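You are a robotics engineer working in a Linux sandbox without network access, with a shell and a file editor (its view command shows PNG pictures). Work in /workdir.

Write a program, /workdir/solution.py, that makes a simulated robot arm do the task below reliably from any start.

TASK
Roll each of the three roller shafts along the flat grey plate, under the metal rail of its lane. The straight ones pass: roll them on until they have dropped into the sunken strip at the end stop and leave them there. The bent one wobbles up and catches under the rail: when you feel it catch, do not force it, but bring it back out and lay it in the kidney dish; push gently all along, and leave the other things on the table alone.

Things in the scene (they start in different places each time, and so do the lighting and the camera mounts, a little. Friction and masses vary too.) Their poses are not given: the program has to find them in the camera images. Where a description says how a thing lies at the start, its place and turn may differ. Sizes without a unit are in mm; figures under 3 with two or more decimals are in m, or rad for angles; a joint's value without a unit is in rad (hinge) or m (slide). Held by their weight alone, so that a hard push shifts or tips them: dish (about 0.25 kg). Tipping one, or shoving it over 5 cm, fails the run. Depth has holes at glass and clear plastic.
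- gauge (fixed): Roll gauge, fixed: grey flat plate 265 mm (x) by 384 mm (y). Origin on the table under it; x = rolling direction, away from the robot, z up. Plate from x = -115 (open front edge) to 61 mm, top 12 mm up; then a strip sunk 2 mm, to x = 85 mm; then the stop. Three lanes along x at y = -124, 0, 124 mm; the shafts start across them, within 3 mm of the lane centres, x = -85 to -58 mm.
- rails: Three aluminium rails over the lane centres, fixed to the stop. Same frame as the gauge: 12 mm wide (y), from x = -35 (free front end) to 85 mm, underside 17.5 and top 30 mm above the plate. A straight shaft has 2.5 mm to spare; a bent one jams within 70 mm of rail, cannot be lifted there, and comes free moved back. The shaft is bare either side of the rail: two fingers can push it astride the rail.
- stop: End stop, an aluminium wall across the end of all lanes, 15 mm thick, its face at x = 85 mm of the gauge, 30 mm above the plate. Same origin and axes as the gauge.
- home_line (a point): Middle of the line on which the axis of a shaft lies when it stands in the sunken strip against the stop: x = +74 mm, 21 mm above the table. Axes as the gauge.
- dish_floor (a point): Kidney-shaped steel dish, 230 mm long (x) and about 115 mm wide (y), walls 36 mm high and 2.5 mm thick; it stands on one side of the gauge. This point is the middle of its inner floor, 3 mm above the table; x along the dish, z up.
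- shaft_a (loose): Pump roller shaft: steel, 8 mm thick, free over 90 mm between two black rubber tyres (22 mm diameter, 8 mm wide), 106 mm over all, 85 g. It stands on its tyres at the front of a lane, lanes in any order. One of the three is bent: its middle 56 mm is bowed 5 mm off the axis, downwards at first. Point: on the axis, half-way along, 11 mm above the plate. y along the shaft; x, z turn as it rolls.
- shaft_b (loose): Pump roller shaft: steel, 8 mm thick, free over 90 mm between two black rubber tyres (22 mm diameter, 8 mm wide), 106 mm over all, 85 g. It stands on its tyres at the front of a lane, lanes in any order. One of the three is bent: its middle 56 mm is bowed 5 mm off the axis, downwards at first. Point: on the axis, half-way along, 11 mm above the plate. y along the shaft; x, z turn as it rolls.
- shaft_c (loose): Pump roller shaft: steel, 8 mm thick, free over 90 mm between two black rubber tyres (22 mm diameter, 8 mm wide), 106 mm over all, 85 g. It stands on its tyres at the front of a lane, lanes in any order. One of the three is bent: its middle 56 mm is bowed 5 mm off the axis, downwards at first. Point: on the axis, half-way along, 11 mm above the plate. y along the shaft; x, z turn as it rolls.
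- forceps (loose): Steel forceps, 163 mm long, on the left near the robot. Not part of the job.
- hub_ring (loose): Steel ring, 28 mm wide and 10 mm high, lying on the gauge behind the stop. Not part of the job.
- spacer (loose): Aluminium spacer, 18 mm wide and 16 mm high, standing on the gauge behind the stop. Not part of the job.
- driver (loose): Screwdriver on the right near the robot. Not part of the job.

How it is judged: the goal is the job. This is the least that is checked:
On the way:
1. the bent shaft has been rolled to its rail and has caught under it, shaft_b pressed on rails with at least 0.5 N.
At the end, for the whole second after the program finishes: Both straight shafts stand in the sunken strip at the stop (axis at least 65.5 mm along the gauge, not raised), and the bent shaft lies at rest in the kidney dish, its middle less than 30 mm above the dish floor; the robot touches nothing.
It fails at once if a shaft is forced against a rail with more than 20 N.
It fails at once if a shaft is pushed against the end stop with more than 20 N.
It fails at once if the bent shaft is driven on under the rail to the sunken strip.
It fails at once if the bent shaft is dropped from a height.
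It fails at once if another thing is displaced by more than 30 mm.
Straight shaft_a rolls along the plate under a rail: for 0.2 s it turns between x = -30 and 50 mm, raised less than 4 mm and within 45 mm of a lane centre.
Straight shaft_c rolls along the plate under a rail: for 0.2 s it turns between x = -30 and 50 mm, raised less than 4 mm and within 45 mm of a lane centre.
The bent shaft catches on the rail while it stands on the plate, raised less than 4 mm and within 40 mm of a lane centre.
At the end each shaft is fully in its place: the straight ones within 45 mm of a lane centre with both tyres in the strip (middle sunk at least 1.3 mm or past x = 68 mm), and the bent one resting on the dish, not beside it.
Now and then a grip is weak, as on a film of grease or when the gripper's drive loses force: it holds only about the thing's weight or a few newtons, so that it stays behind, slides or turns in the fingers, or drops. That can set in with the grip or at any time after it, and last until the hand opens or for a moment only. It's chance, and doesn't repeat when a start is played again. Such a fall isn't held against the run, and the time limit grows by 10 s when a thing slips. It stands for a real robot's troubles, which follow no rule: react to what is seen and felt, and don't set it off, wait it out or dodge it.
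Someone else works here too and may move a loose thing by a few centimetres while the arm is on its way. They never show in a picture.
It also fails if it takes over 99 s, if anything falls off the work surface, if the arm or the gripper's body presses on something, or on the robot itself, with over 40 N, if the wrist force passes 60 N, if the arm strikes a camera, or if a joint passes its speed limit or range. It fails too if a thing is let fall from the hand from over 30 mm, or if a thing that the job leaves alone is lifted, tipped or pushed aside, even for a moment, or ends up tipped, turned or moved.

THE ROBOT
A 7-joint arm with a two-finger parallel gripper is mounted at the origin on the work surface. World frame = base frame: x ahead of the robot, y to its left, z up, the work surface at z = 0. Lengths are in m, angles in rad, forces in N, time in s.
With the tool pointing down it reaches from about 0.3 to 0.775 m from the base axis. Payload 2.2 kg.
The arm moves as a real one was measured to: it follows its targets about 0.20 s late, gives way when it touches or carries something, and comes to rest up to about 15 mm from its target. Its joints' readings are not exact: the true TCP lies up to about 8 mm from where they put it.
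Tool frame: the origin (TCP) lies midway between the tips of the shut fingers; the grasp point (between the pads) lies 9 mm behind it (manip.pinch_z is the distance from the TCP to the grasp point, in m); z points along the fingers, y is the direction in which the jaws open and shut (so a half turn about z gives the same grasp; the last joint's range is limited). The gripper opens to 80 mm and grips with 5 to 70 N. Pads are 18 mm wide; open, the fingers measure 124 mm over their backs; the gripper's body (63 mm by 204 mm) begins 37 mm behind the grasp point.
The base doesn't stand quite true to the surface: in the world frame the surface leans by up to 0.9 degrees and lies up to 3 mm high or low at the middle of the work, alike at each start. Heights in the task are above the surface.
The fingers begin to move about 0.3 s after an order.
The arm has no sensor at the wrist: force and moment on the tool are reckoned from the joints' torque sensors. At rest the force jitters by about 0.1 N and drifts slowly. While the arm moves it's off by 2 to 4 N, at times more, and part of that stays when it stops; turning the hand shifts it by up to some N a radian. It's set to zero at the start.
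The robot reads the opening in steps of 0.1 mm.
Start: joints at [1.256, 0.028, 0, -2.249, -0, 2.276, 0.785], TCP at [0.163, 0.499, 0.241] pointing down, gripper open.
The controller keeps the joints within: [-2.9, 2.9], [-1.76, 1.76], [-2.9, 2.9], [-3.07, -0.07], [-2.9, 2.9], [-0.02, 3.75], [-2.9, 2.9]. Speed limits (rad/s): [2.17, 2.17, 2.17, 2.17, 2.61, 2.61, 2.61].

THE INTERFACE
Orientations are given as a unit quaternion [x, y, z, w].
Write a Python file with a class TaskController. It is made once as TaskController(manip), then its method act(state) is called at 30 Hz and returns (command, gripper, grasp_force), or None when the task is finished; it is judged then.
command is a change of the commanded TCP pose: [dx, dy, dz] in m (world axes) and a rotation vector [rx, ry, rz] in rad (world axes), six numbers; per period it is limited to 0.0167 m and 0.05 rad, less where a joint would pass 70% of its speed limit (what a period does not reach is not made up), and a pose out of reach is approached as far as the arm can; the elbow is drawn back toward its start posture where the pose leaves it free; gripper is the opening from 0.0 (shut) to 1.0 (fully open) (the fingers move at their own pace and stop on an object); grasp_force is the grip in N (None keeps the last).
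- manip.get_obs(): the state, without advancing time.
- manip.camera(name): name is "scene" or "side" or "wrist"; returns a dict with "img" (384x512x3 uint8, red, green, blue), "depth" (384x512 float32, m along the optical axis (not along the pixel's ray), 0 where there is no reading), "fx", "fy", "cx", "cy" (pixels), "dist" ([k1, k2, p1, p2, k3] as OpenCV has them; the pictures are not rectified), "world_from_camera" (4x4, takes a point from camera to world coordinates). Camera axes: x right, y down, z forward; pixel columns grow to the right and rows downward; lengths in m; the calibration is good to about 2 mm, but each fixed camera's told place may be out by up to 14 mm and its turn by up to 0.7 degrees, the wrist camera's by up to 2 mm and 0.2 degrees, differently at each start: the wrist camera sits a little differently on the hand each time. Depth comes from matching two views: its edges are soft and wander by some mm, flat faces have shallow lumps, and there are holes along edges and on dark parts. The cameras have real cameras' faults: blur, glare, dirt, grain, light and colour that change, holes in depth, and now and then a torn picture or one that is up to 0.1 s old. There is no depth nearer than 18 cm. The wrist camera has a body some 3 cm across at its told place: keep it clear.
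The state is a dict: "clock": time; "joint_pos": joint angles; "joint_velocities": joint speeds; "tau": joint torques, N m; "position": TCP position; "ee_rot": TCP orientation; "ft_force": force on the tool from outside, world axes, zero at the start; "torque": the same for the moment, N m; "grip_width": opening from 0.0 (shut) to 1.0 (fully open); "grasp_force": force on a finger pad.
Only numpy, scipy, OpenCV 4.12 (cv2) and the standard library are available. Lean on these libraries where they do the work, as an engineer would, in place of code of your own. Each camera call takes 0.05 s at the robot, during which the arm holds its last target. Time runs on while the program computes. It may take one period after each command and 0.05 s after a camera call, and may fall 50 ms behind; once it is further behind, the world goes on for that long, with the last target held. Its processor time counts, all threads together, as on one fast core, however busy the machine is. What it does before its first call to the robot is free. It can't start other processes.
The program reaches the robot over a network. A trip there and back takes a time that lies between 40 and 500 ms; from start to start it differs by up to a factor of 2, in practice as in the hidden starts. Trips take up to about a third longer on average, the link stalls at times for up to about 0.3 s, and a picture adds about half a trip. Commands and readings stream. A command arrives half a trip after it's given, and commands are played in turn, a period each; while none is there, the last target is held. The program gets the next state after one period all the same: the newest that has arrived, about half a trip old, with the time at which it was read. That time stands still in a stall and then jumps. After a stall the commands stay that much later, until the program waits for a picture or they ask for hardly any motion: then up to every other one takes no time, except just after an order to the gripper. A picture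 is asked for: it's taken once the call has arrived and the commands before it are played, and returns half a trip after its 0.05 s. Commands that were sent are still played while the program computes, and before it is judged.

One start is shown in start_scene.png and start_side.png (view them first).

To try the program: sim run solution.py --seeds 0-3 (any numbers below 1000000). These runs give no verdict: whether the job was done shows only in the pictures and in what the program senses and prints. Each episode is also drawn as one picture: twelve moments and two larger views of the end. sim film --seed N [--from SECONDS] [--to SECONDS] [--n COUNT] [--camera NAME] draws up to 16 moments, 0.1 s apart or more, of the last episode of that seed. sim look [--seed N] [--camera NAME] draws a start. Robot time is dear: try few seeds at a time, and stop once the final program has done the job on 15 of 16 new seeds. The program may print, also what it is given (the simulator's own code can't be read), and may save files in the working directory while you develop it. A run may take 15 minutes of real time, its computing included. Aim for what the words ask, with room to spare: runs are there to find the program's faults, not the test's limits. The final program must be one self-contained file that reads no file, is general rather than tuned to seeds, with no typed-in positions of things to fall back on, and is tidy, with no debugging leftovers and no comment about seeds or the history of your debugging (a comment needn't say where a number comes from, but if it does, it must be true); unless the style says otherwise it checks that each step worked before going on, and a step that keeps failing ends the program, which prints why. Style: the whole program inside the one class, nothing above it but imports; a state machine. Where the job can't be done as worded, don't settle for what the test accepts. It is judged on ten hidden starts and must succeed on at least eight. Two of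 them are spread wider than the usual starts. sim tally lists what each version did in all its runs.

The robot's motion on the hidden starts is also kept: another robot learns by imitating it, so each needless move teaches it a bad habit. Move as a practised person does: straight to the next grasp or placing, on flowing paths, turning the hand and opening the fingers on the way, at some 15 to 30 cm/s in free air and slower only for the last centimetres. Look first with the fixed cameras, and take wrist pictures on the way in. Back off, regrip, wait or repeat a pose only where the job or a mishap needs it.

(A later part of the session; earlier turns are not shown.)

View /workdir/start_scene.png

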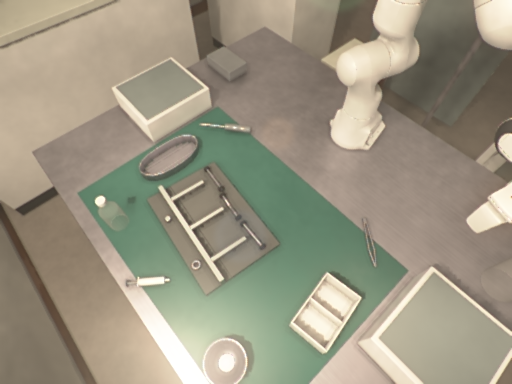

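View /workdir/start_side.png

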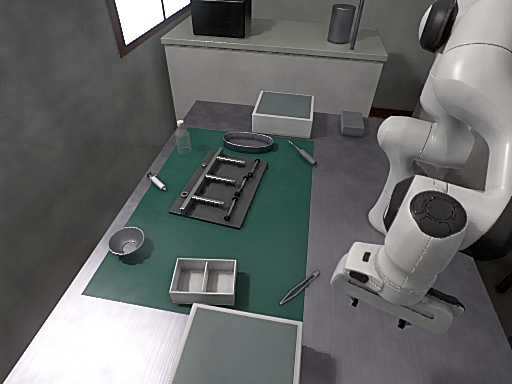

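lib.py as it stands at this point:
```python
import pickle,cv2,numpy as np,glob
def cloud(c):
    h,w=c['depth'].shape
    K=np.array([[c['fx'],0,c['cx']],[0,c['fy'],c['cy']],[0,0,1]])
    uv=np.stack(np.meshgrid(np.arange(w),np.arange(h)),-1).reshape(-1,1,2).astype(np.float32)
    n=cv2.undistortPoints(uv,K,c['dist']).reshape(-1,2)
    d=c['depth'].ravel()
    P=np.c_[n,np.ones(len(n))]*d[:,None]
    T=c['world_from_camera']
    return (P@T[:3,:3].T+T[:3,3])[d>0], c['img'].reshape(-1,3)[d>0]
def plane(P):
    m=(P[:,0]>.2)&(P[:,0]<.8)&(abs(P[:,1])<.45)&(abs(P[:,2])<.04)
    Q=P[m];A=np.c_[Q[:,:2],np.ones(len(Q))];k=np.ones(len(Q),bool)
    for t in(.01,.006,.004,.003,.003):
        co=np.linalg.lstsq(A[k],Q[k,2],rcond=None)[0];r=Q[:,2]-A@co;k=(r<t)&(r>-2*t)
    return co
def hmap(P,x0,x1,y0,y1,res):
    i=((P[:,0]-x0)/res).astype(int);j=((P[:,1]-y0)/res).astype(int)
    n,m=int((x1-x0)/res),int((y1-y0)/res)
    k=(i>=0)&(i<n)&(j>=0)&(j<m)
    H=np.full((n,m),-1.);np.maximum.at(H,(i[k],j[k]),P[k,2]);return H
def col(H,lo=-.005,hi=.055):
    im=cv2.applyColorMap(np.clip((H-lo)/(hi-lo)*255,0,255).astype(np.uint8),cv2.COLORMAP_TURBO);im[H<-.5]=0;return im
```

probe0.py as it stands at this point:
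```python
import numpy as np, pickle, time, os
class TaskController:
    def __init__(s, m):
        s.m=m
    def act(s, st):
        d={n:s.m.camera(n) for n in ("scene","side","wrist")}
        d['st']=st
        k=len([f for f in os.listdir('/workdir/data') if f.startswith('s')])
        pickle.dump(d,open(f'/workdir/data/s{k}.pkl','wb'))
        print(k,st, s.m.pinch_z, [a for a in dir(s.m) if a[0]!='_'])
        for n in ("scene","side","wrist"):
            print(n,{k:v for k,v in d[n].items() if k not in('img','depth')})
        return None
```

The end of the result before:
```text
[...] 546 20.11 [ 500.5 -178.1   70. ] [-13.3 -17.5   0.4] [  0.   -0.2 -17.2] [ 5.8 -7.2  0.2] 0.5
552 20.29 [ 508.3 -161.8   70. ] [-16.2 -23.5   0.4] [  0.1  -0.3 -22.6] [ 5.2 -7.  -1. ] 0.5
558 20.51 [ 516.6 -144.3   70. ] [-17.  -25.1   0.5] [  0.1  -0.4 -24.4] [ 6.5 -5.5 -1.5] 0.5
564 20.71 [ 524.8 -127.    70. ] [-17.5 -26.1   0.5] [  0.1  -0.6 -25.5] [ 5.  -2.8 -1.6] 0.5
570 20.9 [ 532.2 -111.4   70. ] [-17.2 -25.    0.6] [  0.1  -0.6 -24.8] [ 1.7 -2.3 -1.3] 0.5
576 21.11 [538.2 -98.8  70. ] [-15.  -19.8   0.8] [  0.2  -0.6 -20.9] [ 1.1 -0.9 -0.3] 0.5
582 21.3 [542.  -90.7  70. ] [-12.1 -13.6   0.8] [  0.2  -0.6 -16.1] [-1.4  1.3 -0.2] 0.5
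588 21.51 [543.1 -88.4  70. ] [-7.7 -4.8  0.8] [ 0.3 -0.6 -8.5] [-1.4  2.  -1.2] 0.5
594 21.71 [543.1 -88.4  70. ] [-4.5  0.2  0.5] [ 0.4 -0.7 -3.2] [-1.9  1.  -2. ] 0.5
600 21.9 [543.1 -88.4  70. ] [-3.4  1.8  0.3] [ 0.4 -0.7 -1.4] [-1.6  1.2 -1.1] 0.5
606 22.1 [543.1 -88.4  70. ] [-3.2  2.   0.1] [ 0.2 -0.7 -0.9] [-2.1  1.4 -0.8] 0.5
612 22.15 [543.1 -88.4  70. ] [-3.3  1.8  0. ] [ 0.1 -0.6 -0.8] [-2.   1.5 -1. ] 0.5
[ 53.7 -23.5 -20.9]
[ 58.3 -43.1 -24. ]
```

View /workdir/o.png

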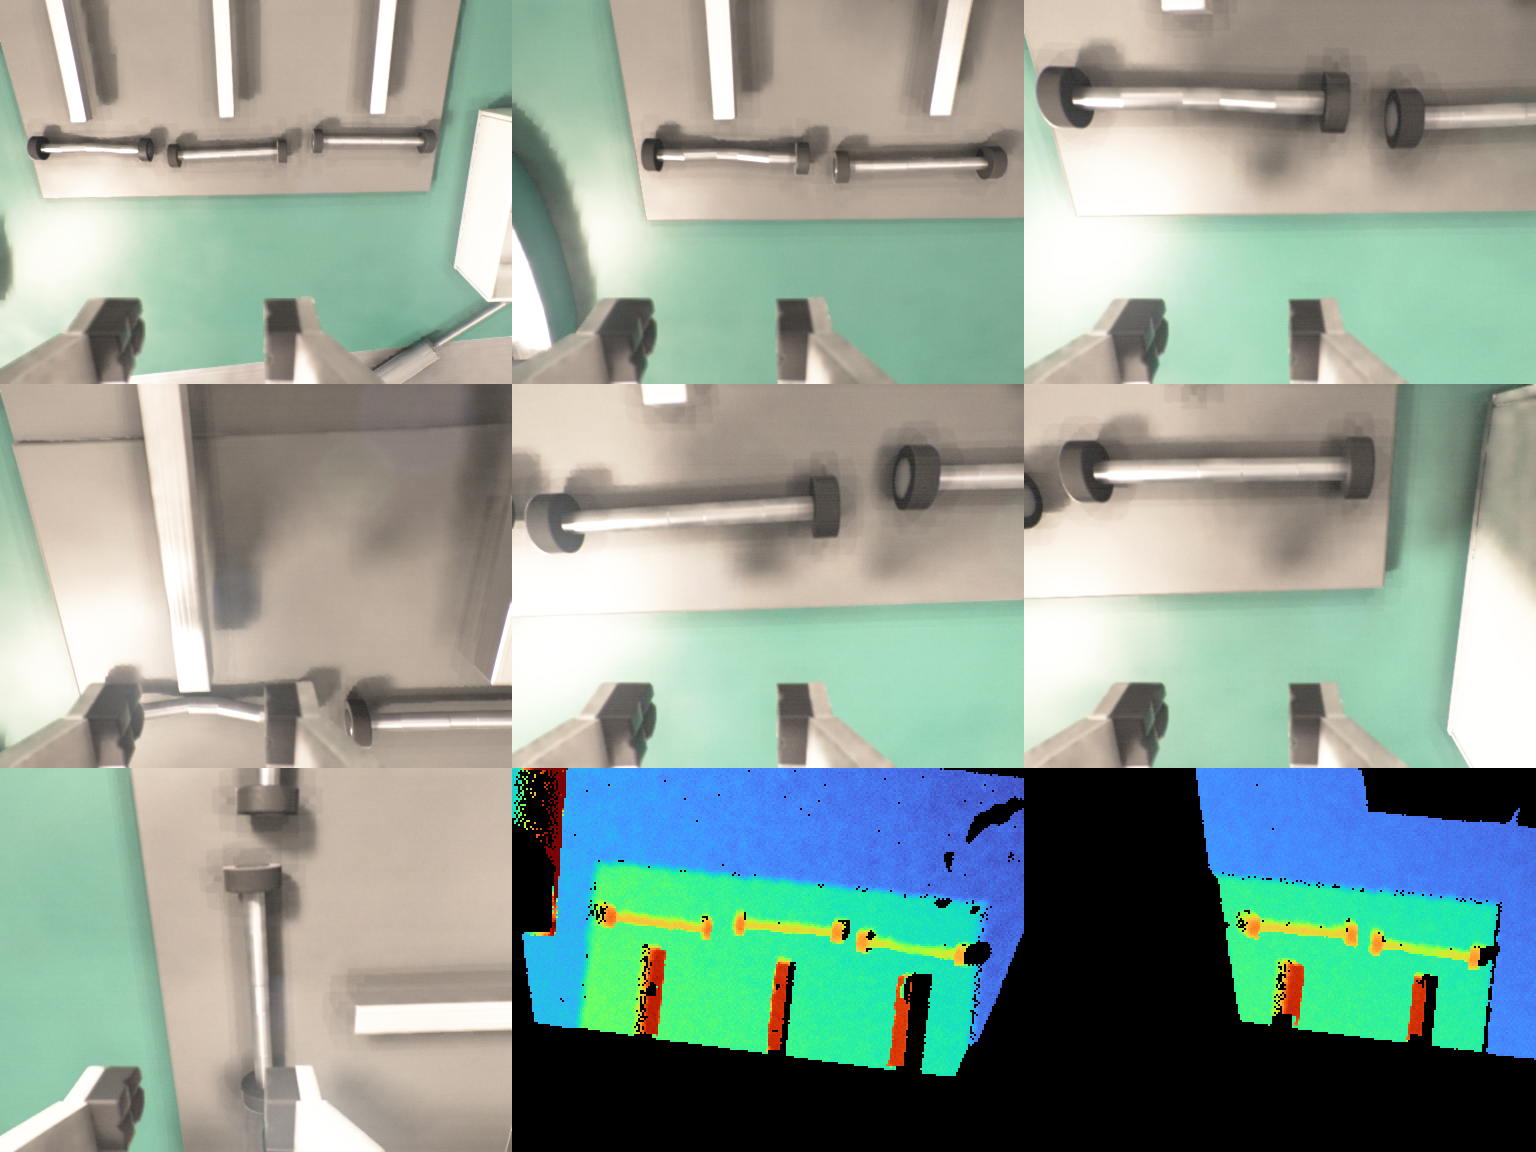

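```bash
cd /workdir; cat > solution.py <<'E'
from collections import deque

import cv2
import numpy as np
from scipy import ndimage, optimize
from scipy.spatial.transform import Rotation


class TaskController:
    """Rolls three shafts through the roll gauge and lays the bent one in the dish.

    A state machine. Each state is a generator that yields once per control period
    and returns the name of the next state:

        survey -> inspect -> approach -> roll -> inspect ... -> done
                                          '-> reach_in -> grasp -> carry -> lay -> find_bent -> inspect
        A bent shaft that is missed or lost: find_bent -> reach_in.

    Planning is done in the gauge's frame (z = 0 on the table). A pose is
    (x, y, z, yaw); at yaw 0 the jaws open along y. Units: m, rad, N, s.
    """

    DT = 1 / 30

    # Gauge, shaft and dish
    PLATE = 0.012
    RAIL_TOP = 0.042
    RAIL_FRONT = -0.035
    LANES = (-0.124, 0.0, 0.124)
    HOME_X = 0.074
    JAM_ZONE = (-0.048, 0.036)          # where the axis of a caught shaft can be
    TYRE_R = 0.011
    BAR_R = 0.004
    SHAFT_HALF = 0.053
    DISH_AXES = (0.114, 0.056)
    DISH_FLOOR = 0.003

    # Hand
    PUSH_REACH = 0.013                  # from the TCP to the axis of the shaft it pushes
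    PUSH_Z = PLATE + 0.0055
    CLEAR_Z = RAIL_TOP + 0.018
    LOOK_Z = 0.16
    GRASP_X = -0.078                    # here the open fingers are clear of the rails
    PUSH_GAP = 0.036
    CAGE_GAP = 0.028
    GRIP_FORCE = 40.0

    # Motion
    FREE_SPEED = 0.28
    NEAR_SPEED = 0.06
    FEEL_SPEED = 0.016
    ACCEL = 0.7
    TURN_LEVER = 0.21                   # path length that one radian of turn counts as
    MAX_TRIES = 4

    def __init__(self, manip):
        self.manip = manip
        self.states = {"survey": self.survey, "inspect": self.inspect, "approach": self.approach,
                       "roll": self.roll, "reach_in": self.reach_in, "grasp": self.grasp,
                       "carry": self.carry, "lay": self.lay, "find_bent": self.find_bent}
        self.state = "survey"
        self.running = self.survey()
        self.failures = {}

        self.obs = None
        self.readings = deque(maxlen=90)    # rows of clock, position, force
        self.stale = 0                      # periods since the last new reading
        self.target = None                  # wanted TCP pose, world frame
        self.trim = np.zeros(3)             # added to the target to cancel the arm's sag
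        self.sent = None                    # commanded position and orientation
        self.gap = 0.08

        self.origin = np.zeros(3)           # the gauge's frame in the world
        self.axes = np.eye(3)
        self.heading = 0.0
        self.scenery = None                 # the points that the fixed camera saw
        self.dish = None                    # x, y, direction
        self.todo = []                      # lanes still to be tested
        self.rolled = None                  # lane whose shaft is yet to be seen in the strip
        self.passed = []
        self.shaft = None                   # the shaft in work: x, y, z, direction
        self.bent_found = False
        self.lay_pose = None

        self.rays = {}
        x, y = np.meshgrid(*[np.arange(-300, 301) * 0.001] * 2, indexing="ij")
        self.soft_gauge = cv2.GaussianBlur(self.gauge_height(x, y), (0, 0), 2.5)

    def act(self, state):
        self.sense(state)
        while self.state in self.states:
            try:
                next(self.running)
                return self.command(), self.gap / 0.08, self.GRIP_FORCE
            except StopIteration as end:
                self.state = end.value
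                if self.state in self.states:
                    self.running = self.states[self.state]()
        return None

    def give_up(self, why):
        print(f"Stopped: {why}.")
        return "failed"

    def retry(self, state, why):
        self.failures[why] = self.failures.get(why, 0) + 1
        if self.failures[why] >= self.MAX_TRIES:
            return self.give_up(f"{why}, {self.MAX_TRIES} times")
        print(f"Trying again: {why}.")
        return state

    # ------------------------------------------------------------------ states

    def survey(self):
        """Find the gauge and the dish with a fixed camera."""
        points = self.cloud("side" if sum(self.failures.values()) % 2 else "scene")
        if self.find_gauge(points):
            self.scenery = self.local(points)
            self.dish = self.find_dish(self.scenery, (0, 0), (0.3, 0.6), np.radians(np.arange(-90, 90, 7.5)))
        yield
        if self.dish is None:
            return self.retry("survey", "the gauge and the dish were not both seen")
        # Start beside the dish, so that the bent shaft is carried over empty lanes only.
        self.todo = sorted(self.LANES, key=lambda y: abs(y - self.dish[1]))
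        return "inspect"

    def inspect(self):
        """One wrist picture on the way: is the last shaft home, and where is the next?"""
        lanes = self.todo[:1] + ([] if self.rolled is None else [self.rolled])
        if not lanes:
            if not self.bent_found:
                return self.give_up("no shaft caught under its rail")
            print("Done: two shafts are in the strip and the bent one is in the dish.")
            return "done"
        view = (-0.04 if self.rolled is None else 0.01, np.mean(lanes), self.LOOK_Z, 0.0)
        yield from self.fly(view, self.PUSH_GAP)
        points = yield from self.look()
        if not self.fit_gauge(points, 0.04, [0.0]):
            return self.retry("inspect", "the wrist camera did not see the gauge")
        points = self.local(points)
        if self.rolled is not None:
            self.shaft = self.find_in_lane(points, self.rolled)
            if self.shaft is None:
                return self.retry("inspect", "the rolled shaft was not seen")
            lane, self.rolled = self.rolled, None
            if self.shaft[0] < self.HOME_X - 0.008:
                self.todo.insert(0, lane)
                return self.retry("approach", "a shaft stopped short of the strip")
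            self.passed.append(lane)
        if not self.todo:
            return "inspect"
        self.shaft = self.find_in_lane(points, self.todo[0])
        if self.shaft is None:
            return self.retry("inspect", "the next shaft was not seen")
        return "approach"

    def approach(self):
        """Set the fingertips down behind the shaft, in line with both sides of the rail."""
        x, y = self.shaft[0] - self.PUSH_REACH - 0.014, self.push_line()
        free = yield from self.move([(x, y, self.CLEAR_Z, 0), (x, y, self.PUSH_Z + 0.001, 0)],
                                    slow_end=0.02, guard=7.0)
        if not free:
            return self.retry("inspect", "the fingers met something on the way down")
        return "roll"

    def roll(self):
        """Push the shaft along the lane, slowly wherever it may catch or meet the stop."""
        y, speed, blocked = self.push_line(), 0.0, False
        start = self.obs["clock"]
        last_x = self.HOME_X - self.PUSH_REACH + 0.008
        while self.obs["clock"] < start + 15:
            axis = self.tcp()[0] + self.PUSH_REACH
            blocked = self.obs["clock"] > start + 0.8 and self.push_is_blocked()
            if blocked or axis > self.HOME_X - 0.007:
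                break
            x = self.pose()[0]
            ahead = x + self.PUSH_REACH
            feel = ahead > self.HOME_X - 0.008 or (
                not self.bent_found and self.JAM_ZONE[0] < ahead < self.JAM_ZONE[1])
            wanted = self.FEEL_SPEED if feel else self.NEAR_SPEED
            speed += np.clip(wanted - speed, -0.01, 0.01)
            if self.stale < 3:
                self.aim((min(x + speed * self.DT, last_x), y, self.PUSH_Z, 0))
            if self.obs["clock"] > start + 0.5:
                self.correct((0, 1, 1))
            yield
        else:
            return self.retry("inspect", "the push did not come to an end")
        if not blocked or axis > self.HOME_X - 0.015:
            self.rolled = self.todo.pop(0)
            return "inspect"
        self.aim((max(self.tcp()[0] - 0.004, self.pose()[0] - 0.016), y, self.PUSH_Z, 0))
        yield
        if self.bent_found or not self.JAM_ZONE[0] < axis < self.JAM_ZONE[1] + 0.01:
            return self.retry("inspect", "the push was blocked by something other than a bow")
        self.bent_found = True
        self.todo.pop(0)
        self.shaft = np.array([axis, self.shaft[1], self.PLATE + self.TYRE_R, np.pi / 2])
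        return "reach_in"

    def reach_in(self):
        """Lower the open fingers round the bent shaft; roll it out if it is at a rail."""
        x, y, z, yaw = self.shaft
        at_rail = self.is_at_rail(self.shaft)
        along = self.room_beside_rail(self.shaft) if at_rail else 0.0
        spot = (x + along * np.cos(yaw), y + along * np.sin(yaw))
        tips = z - self.TYRE_R + 0.003
        above = max(self.CLEAR_Z, tips + 0.03)
        path = self.way_up() + [(*spot, above, yaw), (*spot, tips + 0.002, yaw)]
        free = yield from self.move(path, gap=self.CAGE_GAP, slow_end=0.025, guard=8.0, corner=0.014)
        if not free:
            return self.retry("find_bent", "the fingers met something beside the bent shaft")
        if at_rail:
            path = [(self.GRASP_X, spot[1], tips + 0.002, yaw), (self.GRASP_X, y, tips + 0.002, yaw)]
            free = yield from self.move(path, speed=self.NEAR_SPEED, guard=10.0, corner=0.01, level=True)
            if not free:
                return self.retry("find_bent", "the bent shaft did not come free")
            self.shaft[0] = self.GRASP_X
        self.aim((self.shaft[0], y, tips, yaw))
        return "grasp"

    def grasp(self):
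        """Shut the fingers on the middle of the bent shaft."""
        yield from self.settle()
        self.gap = 0.0
        for _ in range(60):
            self.correct((0, 0, 1))
            yield
            if self.holding() and self.obs["grasp_force"] > 2 or self.width() < 0.003:
                break
        if not self.holding():
            return self.retry("find_bent", "the grasp missed")
        return "carry"

    def carry(self):
        """Carry the shaft over the dish, and see where exactly it can be laid."""
        x, y, _, yaw = self.plan_laying(self.scenery)
        yield from self.move(self.way_up(0.09) + [(x, y, self.LOOK_Z, yaw)], carrying=True)
        if not self.holding():
            return self.retry("find_bent", "the shaft slipped from the fingers")
        points = self.local((yield from self.look()))
        if not self.update_dish(points):
            return self.retry("carry", "the wrist camera did not see the dish")
        self.lay_pose = self.plan_laying(np.vstack([points, self.scenery]))
        return "lay"

    def lay(self):
        """Lower the shaft until the dish bears it, and let go."""
        x, y, z, yaw = self.lay_pose
        free = yield from self.move([(x, y, self.LOOK_Z - 0.06, yaw), (x, y, z + 0.008, yaw)],
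                                    slow_end=0.035, guard=8.0, carrying=True)
        if not self.holding():
            return self.retry("find_bent", "the shaft slipped from the fingers")
        if free:
            yield from self.touch_down(z - 0.015)
        if self.tcp()[2] > z + 0.018:
            return self.retry("carry", "the shaft met something above the dish's floor")
        return "find_bent"

    def find_bent(self):
        """Open, rise and look: the bent shaft is in the dish, or it is fetched again."""
        yield from self.release()
        misses = self.failures.get("the bent shaft was not seen", 0)
        yield from self.fly((*self.shaft[:2], self.LOOK_Z + 0.07 * misses, self.pose()[3]), self.gap)
        points = self.local((yield from self.look()))
        self.update_dish(points)
        shaft = self.find_stray(points, 0.12 + 0.07 * misses)
        if shaft is None:
            return self.retry("find_bent", "the bent shaft was not seen")
        self.shaft = shaft
        if self.dish_distance(*shaft[:2]) < 0 and shaft[2] < self.DISH_FLOOR + 0.022:
            return "inspect"
        return "reach_in"

    # ---------------------------------------------------------------- planning

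    def push_line(self):
        """The y that leaves the fingers equal room to the rail and to the tyres."""
        lane = self.todo[0]
        return lane + np.clip((self.shaft[1] - lane) / 2, -0.008, 0.008)

    def is_at_rail(self, shaft):
        x, y, z, direction = shaft
        return (self.GRASP_X + 0.004 < x < 0.085 and abs(y) < 0.18
                and z < self.PLATE + self.TYRE_R + 0.005 and abs(np.cos(direction)) < 0.5)

    def room_beside_rail(self, shaft):
        """Distance from the shaft's middle to where a finger is farthest from rails and tyres."""
        along = np.arange(-0.034, 0.0345, 0.001)
        to_rail = self.lane_distance(shaft[1] + along * np.sin(shaft[3])) - 0.006
        return along[np.argmax(np.minimum(to_rail, 0.045 - abs(along)))]

    def plan_laying(self, points):
        """The hand pose that keeps the shaft well inside the dish and the hand clear of tall things."""
        near = np.hypot(*(points[:, :2] - self.dish[:2]).T) < 0.2
        tall = points[near & (points[:, 2] > 0.052) & (points[:, 2] < 0.14)]
        cells, count = np.unique(np.round(tall[:, :2] / 0.008), axis=0, return_counts=True)
        tall = cells[count > 1] * 0.008
        u, v, turn = (a.reshape(-1, 1) for a in np.meshgrid(
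            np.linspace(-0.04, 0.04, 5), np.linspace(-0.018, 0.018, 7), np.radians(np.arange(-50, 51, 10))))
        dx, dy = self.turned(u, v, self.dish[2])
        x, y, yaw = self.dish[0] + dx, self.dish[1] + dy, self.dish[2] + turn
        # Corners of the tyres and of the opened fingers.
        ox, oy = self.turned(np.array([53, 53, -53, -53, 10, 10, -10, -10]) * 0.001,
                             np.array([9, -9, 9, -9, 28, -28, 28, -28]) * 0.001, yaw)
        inside = -self.dish_distance(x + ox, y + oy).max(axis=1) - 0.006
        a, b = self.turned(tall[:, 0] - x, tall[:, 1] - y, -yaw)
        clear = np.maximum(abs(a) - 0.032, abs(b) - 0.102).min(axis=1, initial=1.0)
        cost = (0.02 * abs(u) + 0.05 * abs(v) + 0.002 * abs(turn)).ravel()
        best = np.argmax(np.minimum(np.minimum(inside, clear), 0.015) - cost)
        return np.array([x[best, 0], y[best, 0], self.DISH_FLOOR + 0.003, yaw[best, 0]])

    # ----------------------------------------------------------------- sensing

    def sense(self, state):
        if self.obs is None:
            turn = Rotation.from_quat(state["ee_rot"])
            tool_x = turn.apply([1, 0, 0])
            self.target = np.r_[state["position"], np.arctan2(tool_x[1], tool_x[0])]
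            self.sent = (np.array(state["position"]), turn)
        if self.obs is None or state["clock"] > self.obs["clock"]:
            self.readings.append(np.r_[state["clock"], state["position"], state["ft_force"]])
            self.stale = 0
        else:
            self.stale += 1
        self.obs = state

    def tcp(self):
        return self.local(self.obs["position"])

    def width(self):
        return self.obs["grip_width"] * 0.08

    def holding(self):
        return self.gap == 0 and 0.005 < self.width() < 0.013

    def recent(self, span):
        rows = np.array(self.readings)
        return rows[-max(2, np.count_nonzero(rows[:, 0] > rows[-1, 0] - span)):]

    def velocity(self, span=0.15):
        rows = self.recent(span)
        return (rows[-1, 1:4] - rows[0, 1:4]) @ self.axes / max(rows[-1, 0] - rows[0, 0], 1e-3)

    def force_change(self, span):
        """The force now less its median of the last seconds; the reading itself drifts."""
        rows = self.recent(span)[:, 4:]
        return (rows[-2:].mean(axis=0) - np.median(rows, axis=0)) @ self.axes

    def push_is_blocked(self):
        resistance = -self.force_change(1.5)[0]
        return resistance > 6.0 or (resistance > 2.5 and self.velocity()[0] < 0.4 * self.FEEL_SPEED)

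    # ------------------------------------------------------------------ motion

    def local(self, points):
        return (points - self.origin) @ self.axes

    def pose(self):
        return np.r_[self.local(self.target[:3]), self.target[3] - self.heading]

    def aim(self, pose):
        self.target = np.r_[self.origin + self.axes @ pose[:3], pose[3] + self.heading]

    def command(self):
        position, turn = self.sent
        step = self.target[:3] + self.trim - position
        step *= 0.016 / max(np.linalg.norm(step), 0.016)
        twist = (Rotation.from_euler("xz", [np.pi, self.target[3]]) * turn.inv()).as_rotvec()
        twist *= 0.048 / max(np.linalg.norm(twist), 0.048)
        self.sent = (position + step, Rotation.from_rotvec(twist) * turn)
        return np.r_[step, twist]

    def correct(self, along):
        """Integral feedback on the chosen axes, whose target must be standing still."""
        if not self.stale:
            error = np.clip(self.pose()[:3] - self.tcp(), -0.006, 0.006) * along
            self.trim = np.clip(self.trim + 1.2 * self.DT * self.axes @ error, -0.016, 0.016)

    def trajectory(self, waypoints, speed, slow_end, corner):
        """Poses, one a period, and the way left, along a polyline with rounded corners."""
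        scale = np.array([1, 1, 1, self.TURN_LEVER])
        knots = np.vstack([self.pose(), waypoints]) * scale
        u = np.linspace(0, 1, 30)[:, None]
        line = [knots[:1]]
        for before, knot, after in zip(knots, knots[1:], knots[2:]):
            a, b = ((p - knot) * min(0.5, corner / (np.linalg.norm(p - knot) + 1e-9)) for p in (before, after))
            line.append(knot + (1 - u) ** 2 * a + u ** 2 * b)
        line = np.vstack(line + [knots[-1:]])
        arc = np.r_[0, np.cumsum(np.linalg.norm(np.diff(line, axis=0), axis=1) + 1e-9)]
        s, ds = np.linspace(0, arc[-1], int(arc[-1] / 0.002) + 3, retstep=True)
        path = np.column_stack([np.interp(s, arc, column) for column in line.T])
        bend = np.linalg.norm(np.diff(path, 2, axis=0), axis=1) / ds ** 2
        limit = np.r_[0, np.minimum(speed, np.sqrt(1.5 * self.ACCEL / (bend + 1e-6))), 0]
        limit = np.where(s > s[-1] - slow_end, np.minimum(limit, self.NEAR_SPEED), limit)
        v = np.sqrt((limit ** 2 + 2 * self.ACCEL * abs(s[:, None] - s)).min(axis=1))
        t = np.r_[0, np.cumsum(2 * ds / (v[1:] + v[:-1]))]
        at = np.interp(np.arange(self.DT, t[-1] + self.DT, self.DT), t, s)
        return np.column_stack([np.interp(at, s, column) for column in path.T]) / scale, s[-1] - at

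    def move(self, waypoints, speed=FREE_SPEED, slow_end=0.0, corner=0.04, gap=None,
             guard=None, level=False, carrying=False):
        """Follow a path; False if it was cut short.

        gap: the opening to take on the way. guard: the force that ends the slow part.
        level: hold the height by feedback. carrying: stop if the shaft is lost.
        """
        start = self.obs["clock"]
        for pose, left in zip(*self.trajectory(waypoints, speed, slow_end, corner)):
            step = pose[:3] - self.pose()[:3]
            self.aim(pose)
            if gap is not None and pose[2] > self.RAIL_TOP:
                self.gap = gap
            if level and self.obs["clock"] > start + 0.5:
                self.correct((0, 0, 1))
            yield
            if carrying:
                if not self.holding():
                    return False
                self.shaft[:2] = self.tcp()[:2]
            if guard and (left < slow_end or speed <= self.NEAR_SPEED):
                if -self.force_change(1.0) @ step > guard * np.linalg.norm(step):
                    self.aim((*self.tcp(), pose[3]))
                    return False
        return True

    def way_up(self, height=CLEAR_Z):
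        """The waypoint, if one is needed, that first takes the fingers up out of harm's way."""
        x, y, z, yaw = self.pose()
        return [(x, y, height, yaw)] if z < height - 0.005 else []

    def fly(self, pose, gap):
        yield from self.move(self.way_up(0.085) + [pose], gap=gap)

    def settle(self):
        """Let the arm catch up with its target."""
        for _ in range(30):
            close = np.linalg.norm(self.pose()[:3] - self.tcp()) < 0.02
            if close and np.linalg.norm(self.velocity(0.1)) < 0.03:
                return
            yield

    def touch_down(self, lowest):
        """Sink slowly until something bears the hand, then take the load off."""
        start = self.obs["clock"]
        while self.pose()[2] > lowest:
            stopped = self.obs["clock"] > start + 0.4 and self.velocity()[2] > -0.4 * self.FEEL_SPEED
            if self.force_change(1.5)[2] > (2.0 if stopped else 6.0):
                self.aim(np.r_[self.pose()[:2], self.tcp()[2] - 0.001, self.pose()[3]])
                return
            if self.stale < 3:
                self.aim(self.pose() - (0, 0, self.FEEL_SPEED * self.DT, 0))
            yield

    def release(self):
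        self.gap = max(self.gap, 0.022)
        for _ in range(45):
            if self.width() > 0.015:
                return
            yield

    def look(self):
        yield from self.settle()
        return self.cloud("wrist")

    # -------------------------------------------------------------- perception

    @staticmethod
    def turned(x, y, angle):
        return x * np.cos(angle) - y * np.sin(angle), x * np.sin(angle) + y * np.cos(angle)

    def lane_distance(self, y):
        return np.minimum(abs(y), abs(abs(y) - self.LANES[2]))

    def gauge_height(self, x, y, grow=0.0):
        """Height of the gauge's top at x, y, with its outlines grown by a margin."""
        def between(low, high):
            return (x > low - grow) & (x < high + grow) & (abs(y) < 0.192 + grow)
        height = self.PLATE * between(-0.115, 0.15) - 0.002 * between(0.061, 0.085)
        rails = between(self.RAIL_FRONT, 0.09) & (self.lane_distance(y) < 0.0065 + grow)
        return np.where(rails | between(0.085, 0.1), self.RAIL_TOP, height)

    def rim_distance(self, u, v):
        """Rough signed distance to the dish's rim in its own frame, negative inside."""
        a, b = self.DISH_AXES
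        v = abs(v) + 1e-6
        r = np.hypot(u / a, v / b)
        return np.maximum(r * (r - 1) / np.hypot(u / a ** 2, v / b ** 2), v - b)

    def dish_distance(self, x, y):
        return self.rim_distance(*self.turned(x - self.dish[0], y - self.dish[1], -self.dish[2]))

    def cloud(self, name):
        """The world points of one depth picture."""
        shot = self.manip.camera(name)
        depth = shot["depth"]
        if name not in self.rays:
            matrix = np.array([[shot["fx"], 0, shot["cx"]], [0, shot["fy"], shot["cy"]], [0, 0, 1]])
            pixels = np.indices(depth.shape, np.float32)[::-1].reshape(2, -1).T
            flat = cv2.undistortPoints(pixels[:, None].copy(), matrix, np.asarray(shot["dist"]))[:, 0]
            self.rays[name] = np.c_[flat, np.ones(len(flat))]
        seen = depth.ravel() > 0
        frame = np.asarray(shot["world_from_camera"])
        return self.rays[name][seen] * depth.reshape(-1, 1)[seen] @ frame[:3, :3].T + frame[:3, 3]

    @staticmethod
    def fit_plane(xy, z):
        """Slopes and offset of the plane that most of the points lie on."""
        terms = np.c_[xy, np.ones(len(z))]
        plane = np.array([0, 0, np.median(z)])
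        for band in (0.015, 0.008, 0.005, 0.003, 0.003):
            keep = abs(z - terms @ plane) < band
            plane = np.linalg.lstsq(terms[keep], z[keep], rcond=None)[0]
        return plane

    def match(self, xy, values, template, radius, cell, centre, reach, angles):
        """Slide and turn a template over a map of values; returns the best score and x, y, angle."""
        half = int(radius / cell)
        middle = np.ceil(np.asarray(reach) / cell).astype(int) + half
        shape = 2 * middle + 1
        index = np.round((xy - centre) / cell).astype(int) + middle
        keep = ((index >= 0) & (index < shape)).all(axis=1)
        flat = np.ravel_multi_index(index[keep].T, shape)
        total, count = (cv2.GaussianBlur(np.bincount(flat, w, shape.prod()).reshape(shape).astype(np.float32),
                                         (3, 3), 0.5) for w in (values[keep], None))
        image = total / np.maximum(count, 1e-3)
        x, y = (np.indices((2 * half + 1,) * 2) - half) * cell
        best = (-np.inf, None)
        for angle in angles:
            scores = cv2.matchTemplate(image, template(*self.turned(x, y, -angle)).astype(np.float32), cv2.TM_CCORR)
            at = np.unravel_index(scores.argmax(), scores.shape)
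            if scores[at] > best[0]:
                best = (scores[at], np.r_[centre + (at - middle + half) * cell, angle])
        return best

    @staticmethod
    def contrast(high, low):
        """Template whose score is the mean over one region less the mean over another."""
        return high / high.sum() - low / low.sum()

    def shift_frame(self, x, y, z, roll, pitch, yaw):
        self.origin = self.origin + self.axes @ (x, y, z)
        self.axes = self.axes @ Rotation.from_euler("XYZ", [roll, pitch, yaw]).as_matrix()
        self.heading = np.arctan2(self.axes[1, 0], self.axes[0, 0])

    def find_gauge(self, points):
        """Search all of the table that the arm can reach ahead of it."""
        reachable = (points[:, 0] > 0.2) & (np.hypot(*points[:, :2].T) < 0.95) & (abs(points[:, 2]) < 0.08)
        if not reachable.any():
            return False
        self.origin, self.axes = np.r_[points[reachable, :2].mean(axis=0), 0], np.eye(3)
        return self.fit_gauge(points[reachable], 0.35, np.radians(np.arange(-42, 43, 3)))

    def fit_gauge(self, points, reach, angles):
        """Move the frame onto the gauge in these world points: a search, then least squares."""
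        def template(x, y):
            height, wide = self.gauge_height(x, y), self.gauge_height(x, y, 0.02)
            raised, plate = height == self.RAIL_TOP, height > 0
            border = plate & ~raised & (self.gauge_height(x, y, -0.02) == 0)
            return (self.contrast(raised, (wide == self.RAIL_TOP) & ~raised)
                    + self.contrast(border, (wide > 0) & ~plate))

        def misfit(change):
            q = (p - change[:3]) @ Rotation.from_euler("XYZ", change[3:]).as_matrix()
            return q[:, 2] - ndimage.map_coordinates(self.soft_gauge, q[:, :2].T * 1000 + 300, order=1)

        if len(points) < 5000:
            return False
        p = self.local(points[::1 + len(points) // 60000])
        few = p[::7]
        plane = self.fit_plane(few[:, :2], few[:, 2] - self.gauge_height(*few[:, :2].T) * (len(angles) == 1))
        height = p[:, 2] - p[:, :2] @ plane[:2] - plane[2]
        score, (x, y, yaw) = self.match(p[:, :2], np.clip(height, 0, self.RAIL_TOP) - self.PLATE, template,
                                        0.26, 0.005, (0, 0), (reach, reach), angles)
        if score < 0.004:
            return False
        p = p[(self.gauge_height(*self.turned(p[:, 0] - x, p[:, 1] - y, -yaw), 0.025) > 0) & (height < 0.05)]
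        p = p[::1 + len(p) // 6000]
        guess = [x, y, plane @ (x, y, 1), plane[1], -plane[0], yaw]
        fit = optimize.least_squares(misfit, guess, loss="soft_l1", f_scale=0.001,
                                     x_scale=[1, 1, 1, 8, 8, 8], max_nfev=12, ftol=1e-4)
        raised = p[:, 2] - p[:, :2] @ plane[:2] - plane[2] > self.RAIL_TOP - 0.006
        if np.median(abs(fit.fun)) > 0.003 or np.count_nonzero(abs(fit.fun[raised]) < 0.012) < 20:
            return False
        self.shift_frame(*fit.x)
        return True

    def find_dish(self, points, centre, reach, angles):
        """The dish is an oval rim with nothing high inside it or just outside."""
        def template(u, v):
            d = self.rim_distance(u, v)
            return self.contrast(np.exp(-(d / 0.005) ** 2), (abs(d) > 0.012) & (d < 0.022))

        p = points[(self.gauge_height(*points[:, :2].T, 0.004) == 0) & (abs(points[:, 2]) < 0.12)]
        score, dish = self.match(p[:, :2], np.clip(p[:, 2], 0, 0.025), template, 0.14, 0.005, centre, reach, angles)
        return dish if score > 0.009 else None

    def update_dish(self, points):
        angles = self.dish[2] + np.radians(np.arange(-24, 25, 4))
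        dish = self.find_dish(points[::3], self.dish[:2], (0.08, 0.08), angles)
        if dish is not None:
            self.dish = dish
        return dish is not None

    def find_in_lane(self, points, lane):
        p = points[abs(points[:, 1] - lane) < 0.11]
        ground = self.gauge_height(*p[:, :2].T, 0.004)
        p = p[ground < self.RAIL_TOP]
        return self.find_shaft(p, p[:, 2] - self.PLATE, (-0.02, lane), (0.1, 0.04),
                               np.radians(np.arange(66, 115, 4)))

    def find_stray(self, points, reach):
        """Look for the bent shaft near where it last was, among the points that nothing else explains."""
        p = points[(abs(points[:, :2] - self.shaft[:2]) < reach + 0.07).all(axis=1)]
        x, y, z = p.T
        rim = self.dish_distance(x, y)
        ground = np.maximum(self.gauge_height(x, y, 0.004), self.DISH_FLOOR * (rim < 0))
        known = ((ground == self.RAIL_TOP) | (abs(rim) < 0.012)) & (z < self.RAIL_TOP + 0.004) | (z > 0.07)
        known |= (ground > self.DISH_FLOOR) & (x > 0.058)
        for lane in self.todo:
            known |= (abs(y - lane) < 0.058) & (ground > self.DISH_FLOOR)
        others = self.scenery[(self.scenery[:, 2] > 0.008) & (self.scenery[:, 2] < 0.15)]
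        off_gauge = (ground == 0) & (z > 0.005)
        known[off_gauge] |= spatial.KDTree(others[:, :2]).query(p[off_gauge, :2], distance_upper_bound=0.006)[0] < 1
        return self.find_shaft(p[~known], (z - ground)[~known], self.shaft[:2], (reach, reach),
                               np.radians(np.arange(-45, 135, 5)))

    def find_shaft(self, points, height, centre, reach, angles):
        """A shaft is a ridge of known length; returns x, y, z of its middle and its direction."""
        def template(u, v):
            u, v = abs(u), abs(v)
            tyres = (u > 0.045) & (v < 0.01)
            body = (u < self.SHAFT_HALF) & ((v < self.BAR_R) | tyres)
            beside = (u < 0.04) & (v > 0.01) & (v < 0.02)
            beyond = (u > self.SHAFT_HALF + 0.002) & (u < self.SHAFT_HALF + 0.01) & (v < 0.012)
            return self.contrast(body, beside | beyond)

        score, (x, y, direction) = self.match(points[:, :2], np.clip(height / 0.004 - 1, 0, 1), template,
                                              0.066, 0.002, centre, reach, angles)
        u, v = self.turned(points[:, 0] - x, points[:, 1] - y, -direction)
        bar = (abs(u) < 0.042) & (abs(v) < 0.008) & (height > 0.007)
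        if score < 0.3 or np.count_nonzero(bar) < 30:
            return None
        slope, offset = np.polyfit(u[bar], v[bar], 1)
        x, y = x - offset * np.sin(direction), y + offset * np.cos(direction)
        z = np.polyfit(u[bar], points[bar, 2], 1)[1] - self.BAR_R / 2
        ground = np.median((points[:, 2] - height)[bar])
        return np.array([x, y, max(z, ground + self.TYRE_R), direction + slope])
E
sed -i 's/import ndimage, optimize/import ndimage, optimize, spatial/' solution.py
cat > t_survey.py <<'E'
from lib import *
import time
from solution import TaskController as T
np.set_printoptions(precision=4,suppress=True)
class M:
    def __init__(s,d):s.d=d
    def camera(s,n):return s.d[n]
class D(T):
    def match(s,*a):
        r=T.match(s,*a);print('  sc %.4f'%r[0],end='');return r
for k in range(8):
  d=pickle.load(open(f'data/s{k}.pkl','rb'))
  for f in (0,1):
    c=D(M(d));c.failures={'a':f};t=time.time();c.act(d['st']);print(' ',k,c.origin,round(c.heading,3),c.dish,round(time.time()-t,2), c.dish is not None and c.plan_laying(c.scenery))
E
python3 t_survey.py
cat > mkdev.sh <<'E'
# builds dev.py = solution + logging wrapper (+ optional fault injection file)
sed 's/^class TaskController:/class Base:/' solution.py > dev.py; cat wrap.py $1 >> dev.py
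E
cat > wrap.py <<'E'

import pickle
np.set_printoptions(precision=1,suppress=True,linewidth=200)
class Cam:
    def __init__(s,m): s.m=m;s.pics=[]
    def camera(s,n):
        c=s.m.camera(n);s.pics.append((n,c,s.c.origin.copy(),s.c.axes.copy(),s.c.state,s.c.dish,None if s.c.shaft is None else s.c.shaft.copy(),list(s.c.todo)));return c
class TaskController(Base):
    def __init__(s,m):
        super().__init__(Cam(m));s.manip.c=s;s.log=[];s.sc=[]
    def match(s,*a):
        r=super().match(*a);s.sc.append(round(float(r[0]),3));return r
    def find_shaft(s,*a):
        r=super().find_shaft(*a);s.sc.append(None if r is None else str(r*[1e3,1e3,1e3,57.3]));return r
    def hook(s,r): return r
    def act(s,st):
        o=s.running;n=s.state;r=super().act(st)
        s.log.append((st['clock'],s.state,s.pose(),s.tcp(),st['ft_force']@s.axes,s.width(),st['grasp_force'],s.trim.copy(),dict(st),s.sent[0].copy(),s.sent[1].as_quat()))
        if s.running is not o or r is None:
            print('%.1f'%st['clock'],n,'>',s.state,'tcp',s.tcp()*1e3,*( ('G',s.origin*1e3,'%.1f'%np.degrees(s.heading),'dish',None if s.dish is None else s.dish*[1e3,1e3,57.3],s.sc) if s.sc else ()));s.sc=[]
        if r is None:
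            k='%04d'%(abs(s.manip.pics[0][1]['world_from_camera'][0,3])*1e7%1e4);print('log',k)
            pickle.dump((s.log,s.manip.pics),open(f'/workdir/data/r{k}.pkl','wb'))
        return s.hook(r)
E
```

```text
  sc 0.0247  sc 0.0121  0 [ 0.6113 -0.0958  0.0042] -0.125 [-0.16  0.33  0.  ] 0.27 [-0.16   0.33   0.006  0.   ]
  sc 0.0181  0 [0.545  0.1511 0.    ] 0.0 None 0.09 False
  sc 0.0266  sc 0.0125  1 [ 0.5845 -0.0494 -0.0062] 0.123 [-0.08    0.32   -0.1309] 0.13 [-0.08    0.32    0.006  -0.1309]
  sc 0.0191  1 [0.5443 0.1544 0.    ] 0.0 None 0.14 False
  sc 0.0245  sc 0.0139  2 [ 0.535  -0.0794 -0.0077] -0.11 [ 0.015  -0.295   0.1309] 0.14 [ 0.015  -0.295   0.006   1.0036]
  sc 0.0184  2 [0.542 0.153 0.   ] 0.0 None 0.13 False
  sc 0.0259  sc 0.0116  3 [ 0.6179 -0.0063 -0.0048] 0.033 [-0.17    0.335  -0.1309] 0.17 [-0.17    0.335   0.006  -0.1309]
  sc 0.0185  sc 0.0150  3 [ 0.619  -0.0153  0.0069] 0.014 [-0.17    0.335  -0.1309] 0.19 [-0.17    0.335   0.006  -0.1309]
  sc 0.0258  sc 0.0118  4 [0.5444 0.0727 0.0106] -0.09 [-0.125   0.31    0.1309] 0.13 [-0.1028  0.2948  0.006  -0.0436]
  sc 0.0217  sc 0.0136  4 [ 0.553   0.0644 -0.0133] -0.105 [-0.12    0.305   0.1309] 0.11 [-0.0986  0.2957  0.006   0.6545]
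  sc 0.0268  sc 0.0137  5 [0.6342 0.0615 0.0023] -0.048 [-0.155 -0.385  0.   ] 0.18 [-0.155 -0.385  0.006  0.   ]
  sc 0.0189  5 [0.5436 0.1475 0.    ] 0.0 None 0.1 False
  sc 0.0262  sc 0.0108  6 [0.6026 0.0794 0.0019] -0.082 [-0.06   0.305  0.   ] 0.25 [-0.06    0.305   0.006  -0.1745]
  sc 0.0200  sc 0.0140  6 [0.6192 0.0743 0.0011] -0.064 [-0.05   0.305  0.   ] 0.1 [-0.03   0.305  0.006  0.   ]
  sc 0.0255  sc 0.0140  7 [ 0.5328 -0.024   0.0048] -0.024 [ 0.04 -0.31  0.  ] 0.13 [ 0.04  -0.31   0.006  0.   ]
  sc 0.0188  sc 0.0117  7 [ 0.522  -0.022   0.0095] -0.062 [ 0.05   -0.305   0.1309] 0.11 [ 0.0492 -0.2991  0.006   0.1309]
```

```bash
cd /workdir; sed -i 's/np.median(abs(fit.fun)) > 0.003/np.median(abs(fit.fun)) > 0.005/' solution.py; sh mkdev.sh; sim run dev.py --seeds 0
```

```text
seed 0: ran (16.67 s, 0.06 s of it while the program computed)
  peaks (forces smoothed over 0.04 s; joint_speed as a share of its limit): {'wrist_N': 12.27, 'joint_speed': 0.52}
  printed:
    0.3 survey > inspect tcp [-523.6  534.8  225.9] G [611.3 -95.8   4.2] -7.1 dish [-160.  330.    0.] [0.025, 0.012]
    3.6 inspect > approach tcp [-55.7 110.7 159.5] G [628.9 -90.9   5.2] -6.4 dish [-160.  330.    0.] [0.01, 0.883, '[-59.8 126.   23.   87.8]']
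    5.0 approach > roll tcp [-92.2 123.5  32. ]
    6.9 roll > reach_in tcp [-47.  125.2  17. ]
    10.5 reach_in > grasp tcp [-59.5 150.1  26.2]
    11.7 grasp > carry tcp [-72.9 126.8  12.5]
    Trying again: the wrist camera did not see the dish.
    14.2 carry > carry tcp [-158.   330.9  147.4] G [628.9 -90.9   5.2] -6.4 dish [-160.  330.    0.] [0.007]
    Trying again: the wrist camera did not see the dish.
    14.5 carry > carry tcp [-157.1  329.5  147.5] G [628.9 -90.9   5.2] -6.4 dish [-160.  330.    0.] [0.007]
    Trying again: the wrist camera did not see the dish.
    14.8 carry > carry tcp [-157.1  329.5  147.5] G [628.9 -90.9   5.2] -6.4 dish [-160.  330.    0.] [0.007]
    Stopped: the wrist camera did not see the dish, 4 times.
    15.1 carry > failed tcp [-157.1  329.5  147.5] G [628.9 -90.9   5.2] -6.4 dish [-160.  330.    0.] [0.007]
    log 6380
seed 0 drawn, picture: /workdir/pics/film_10_0.png
1 run
```

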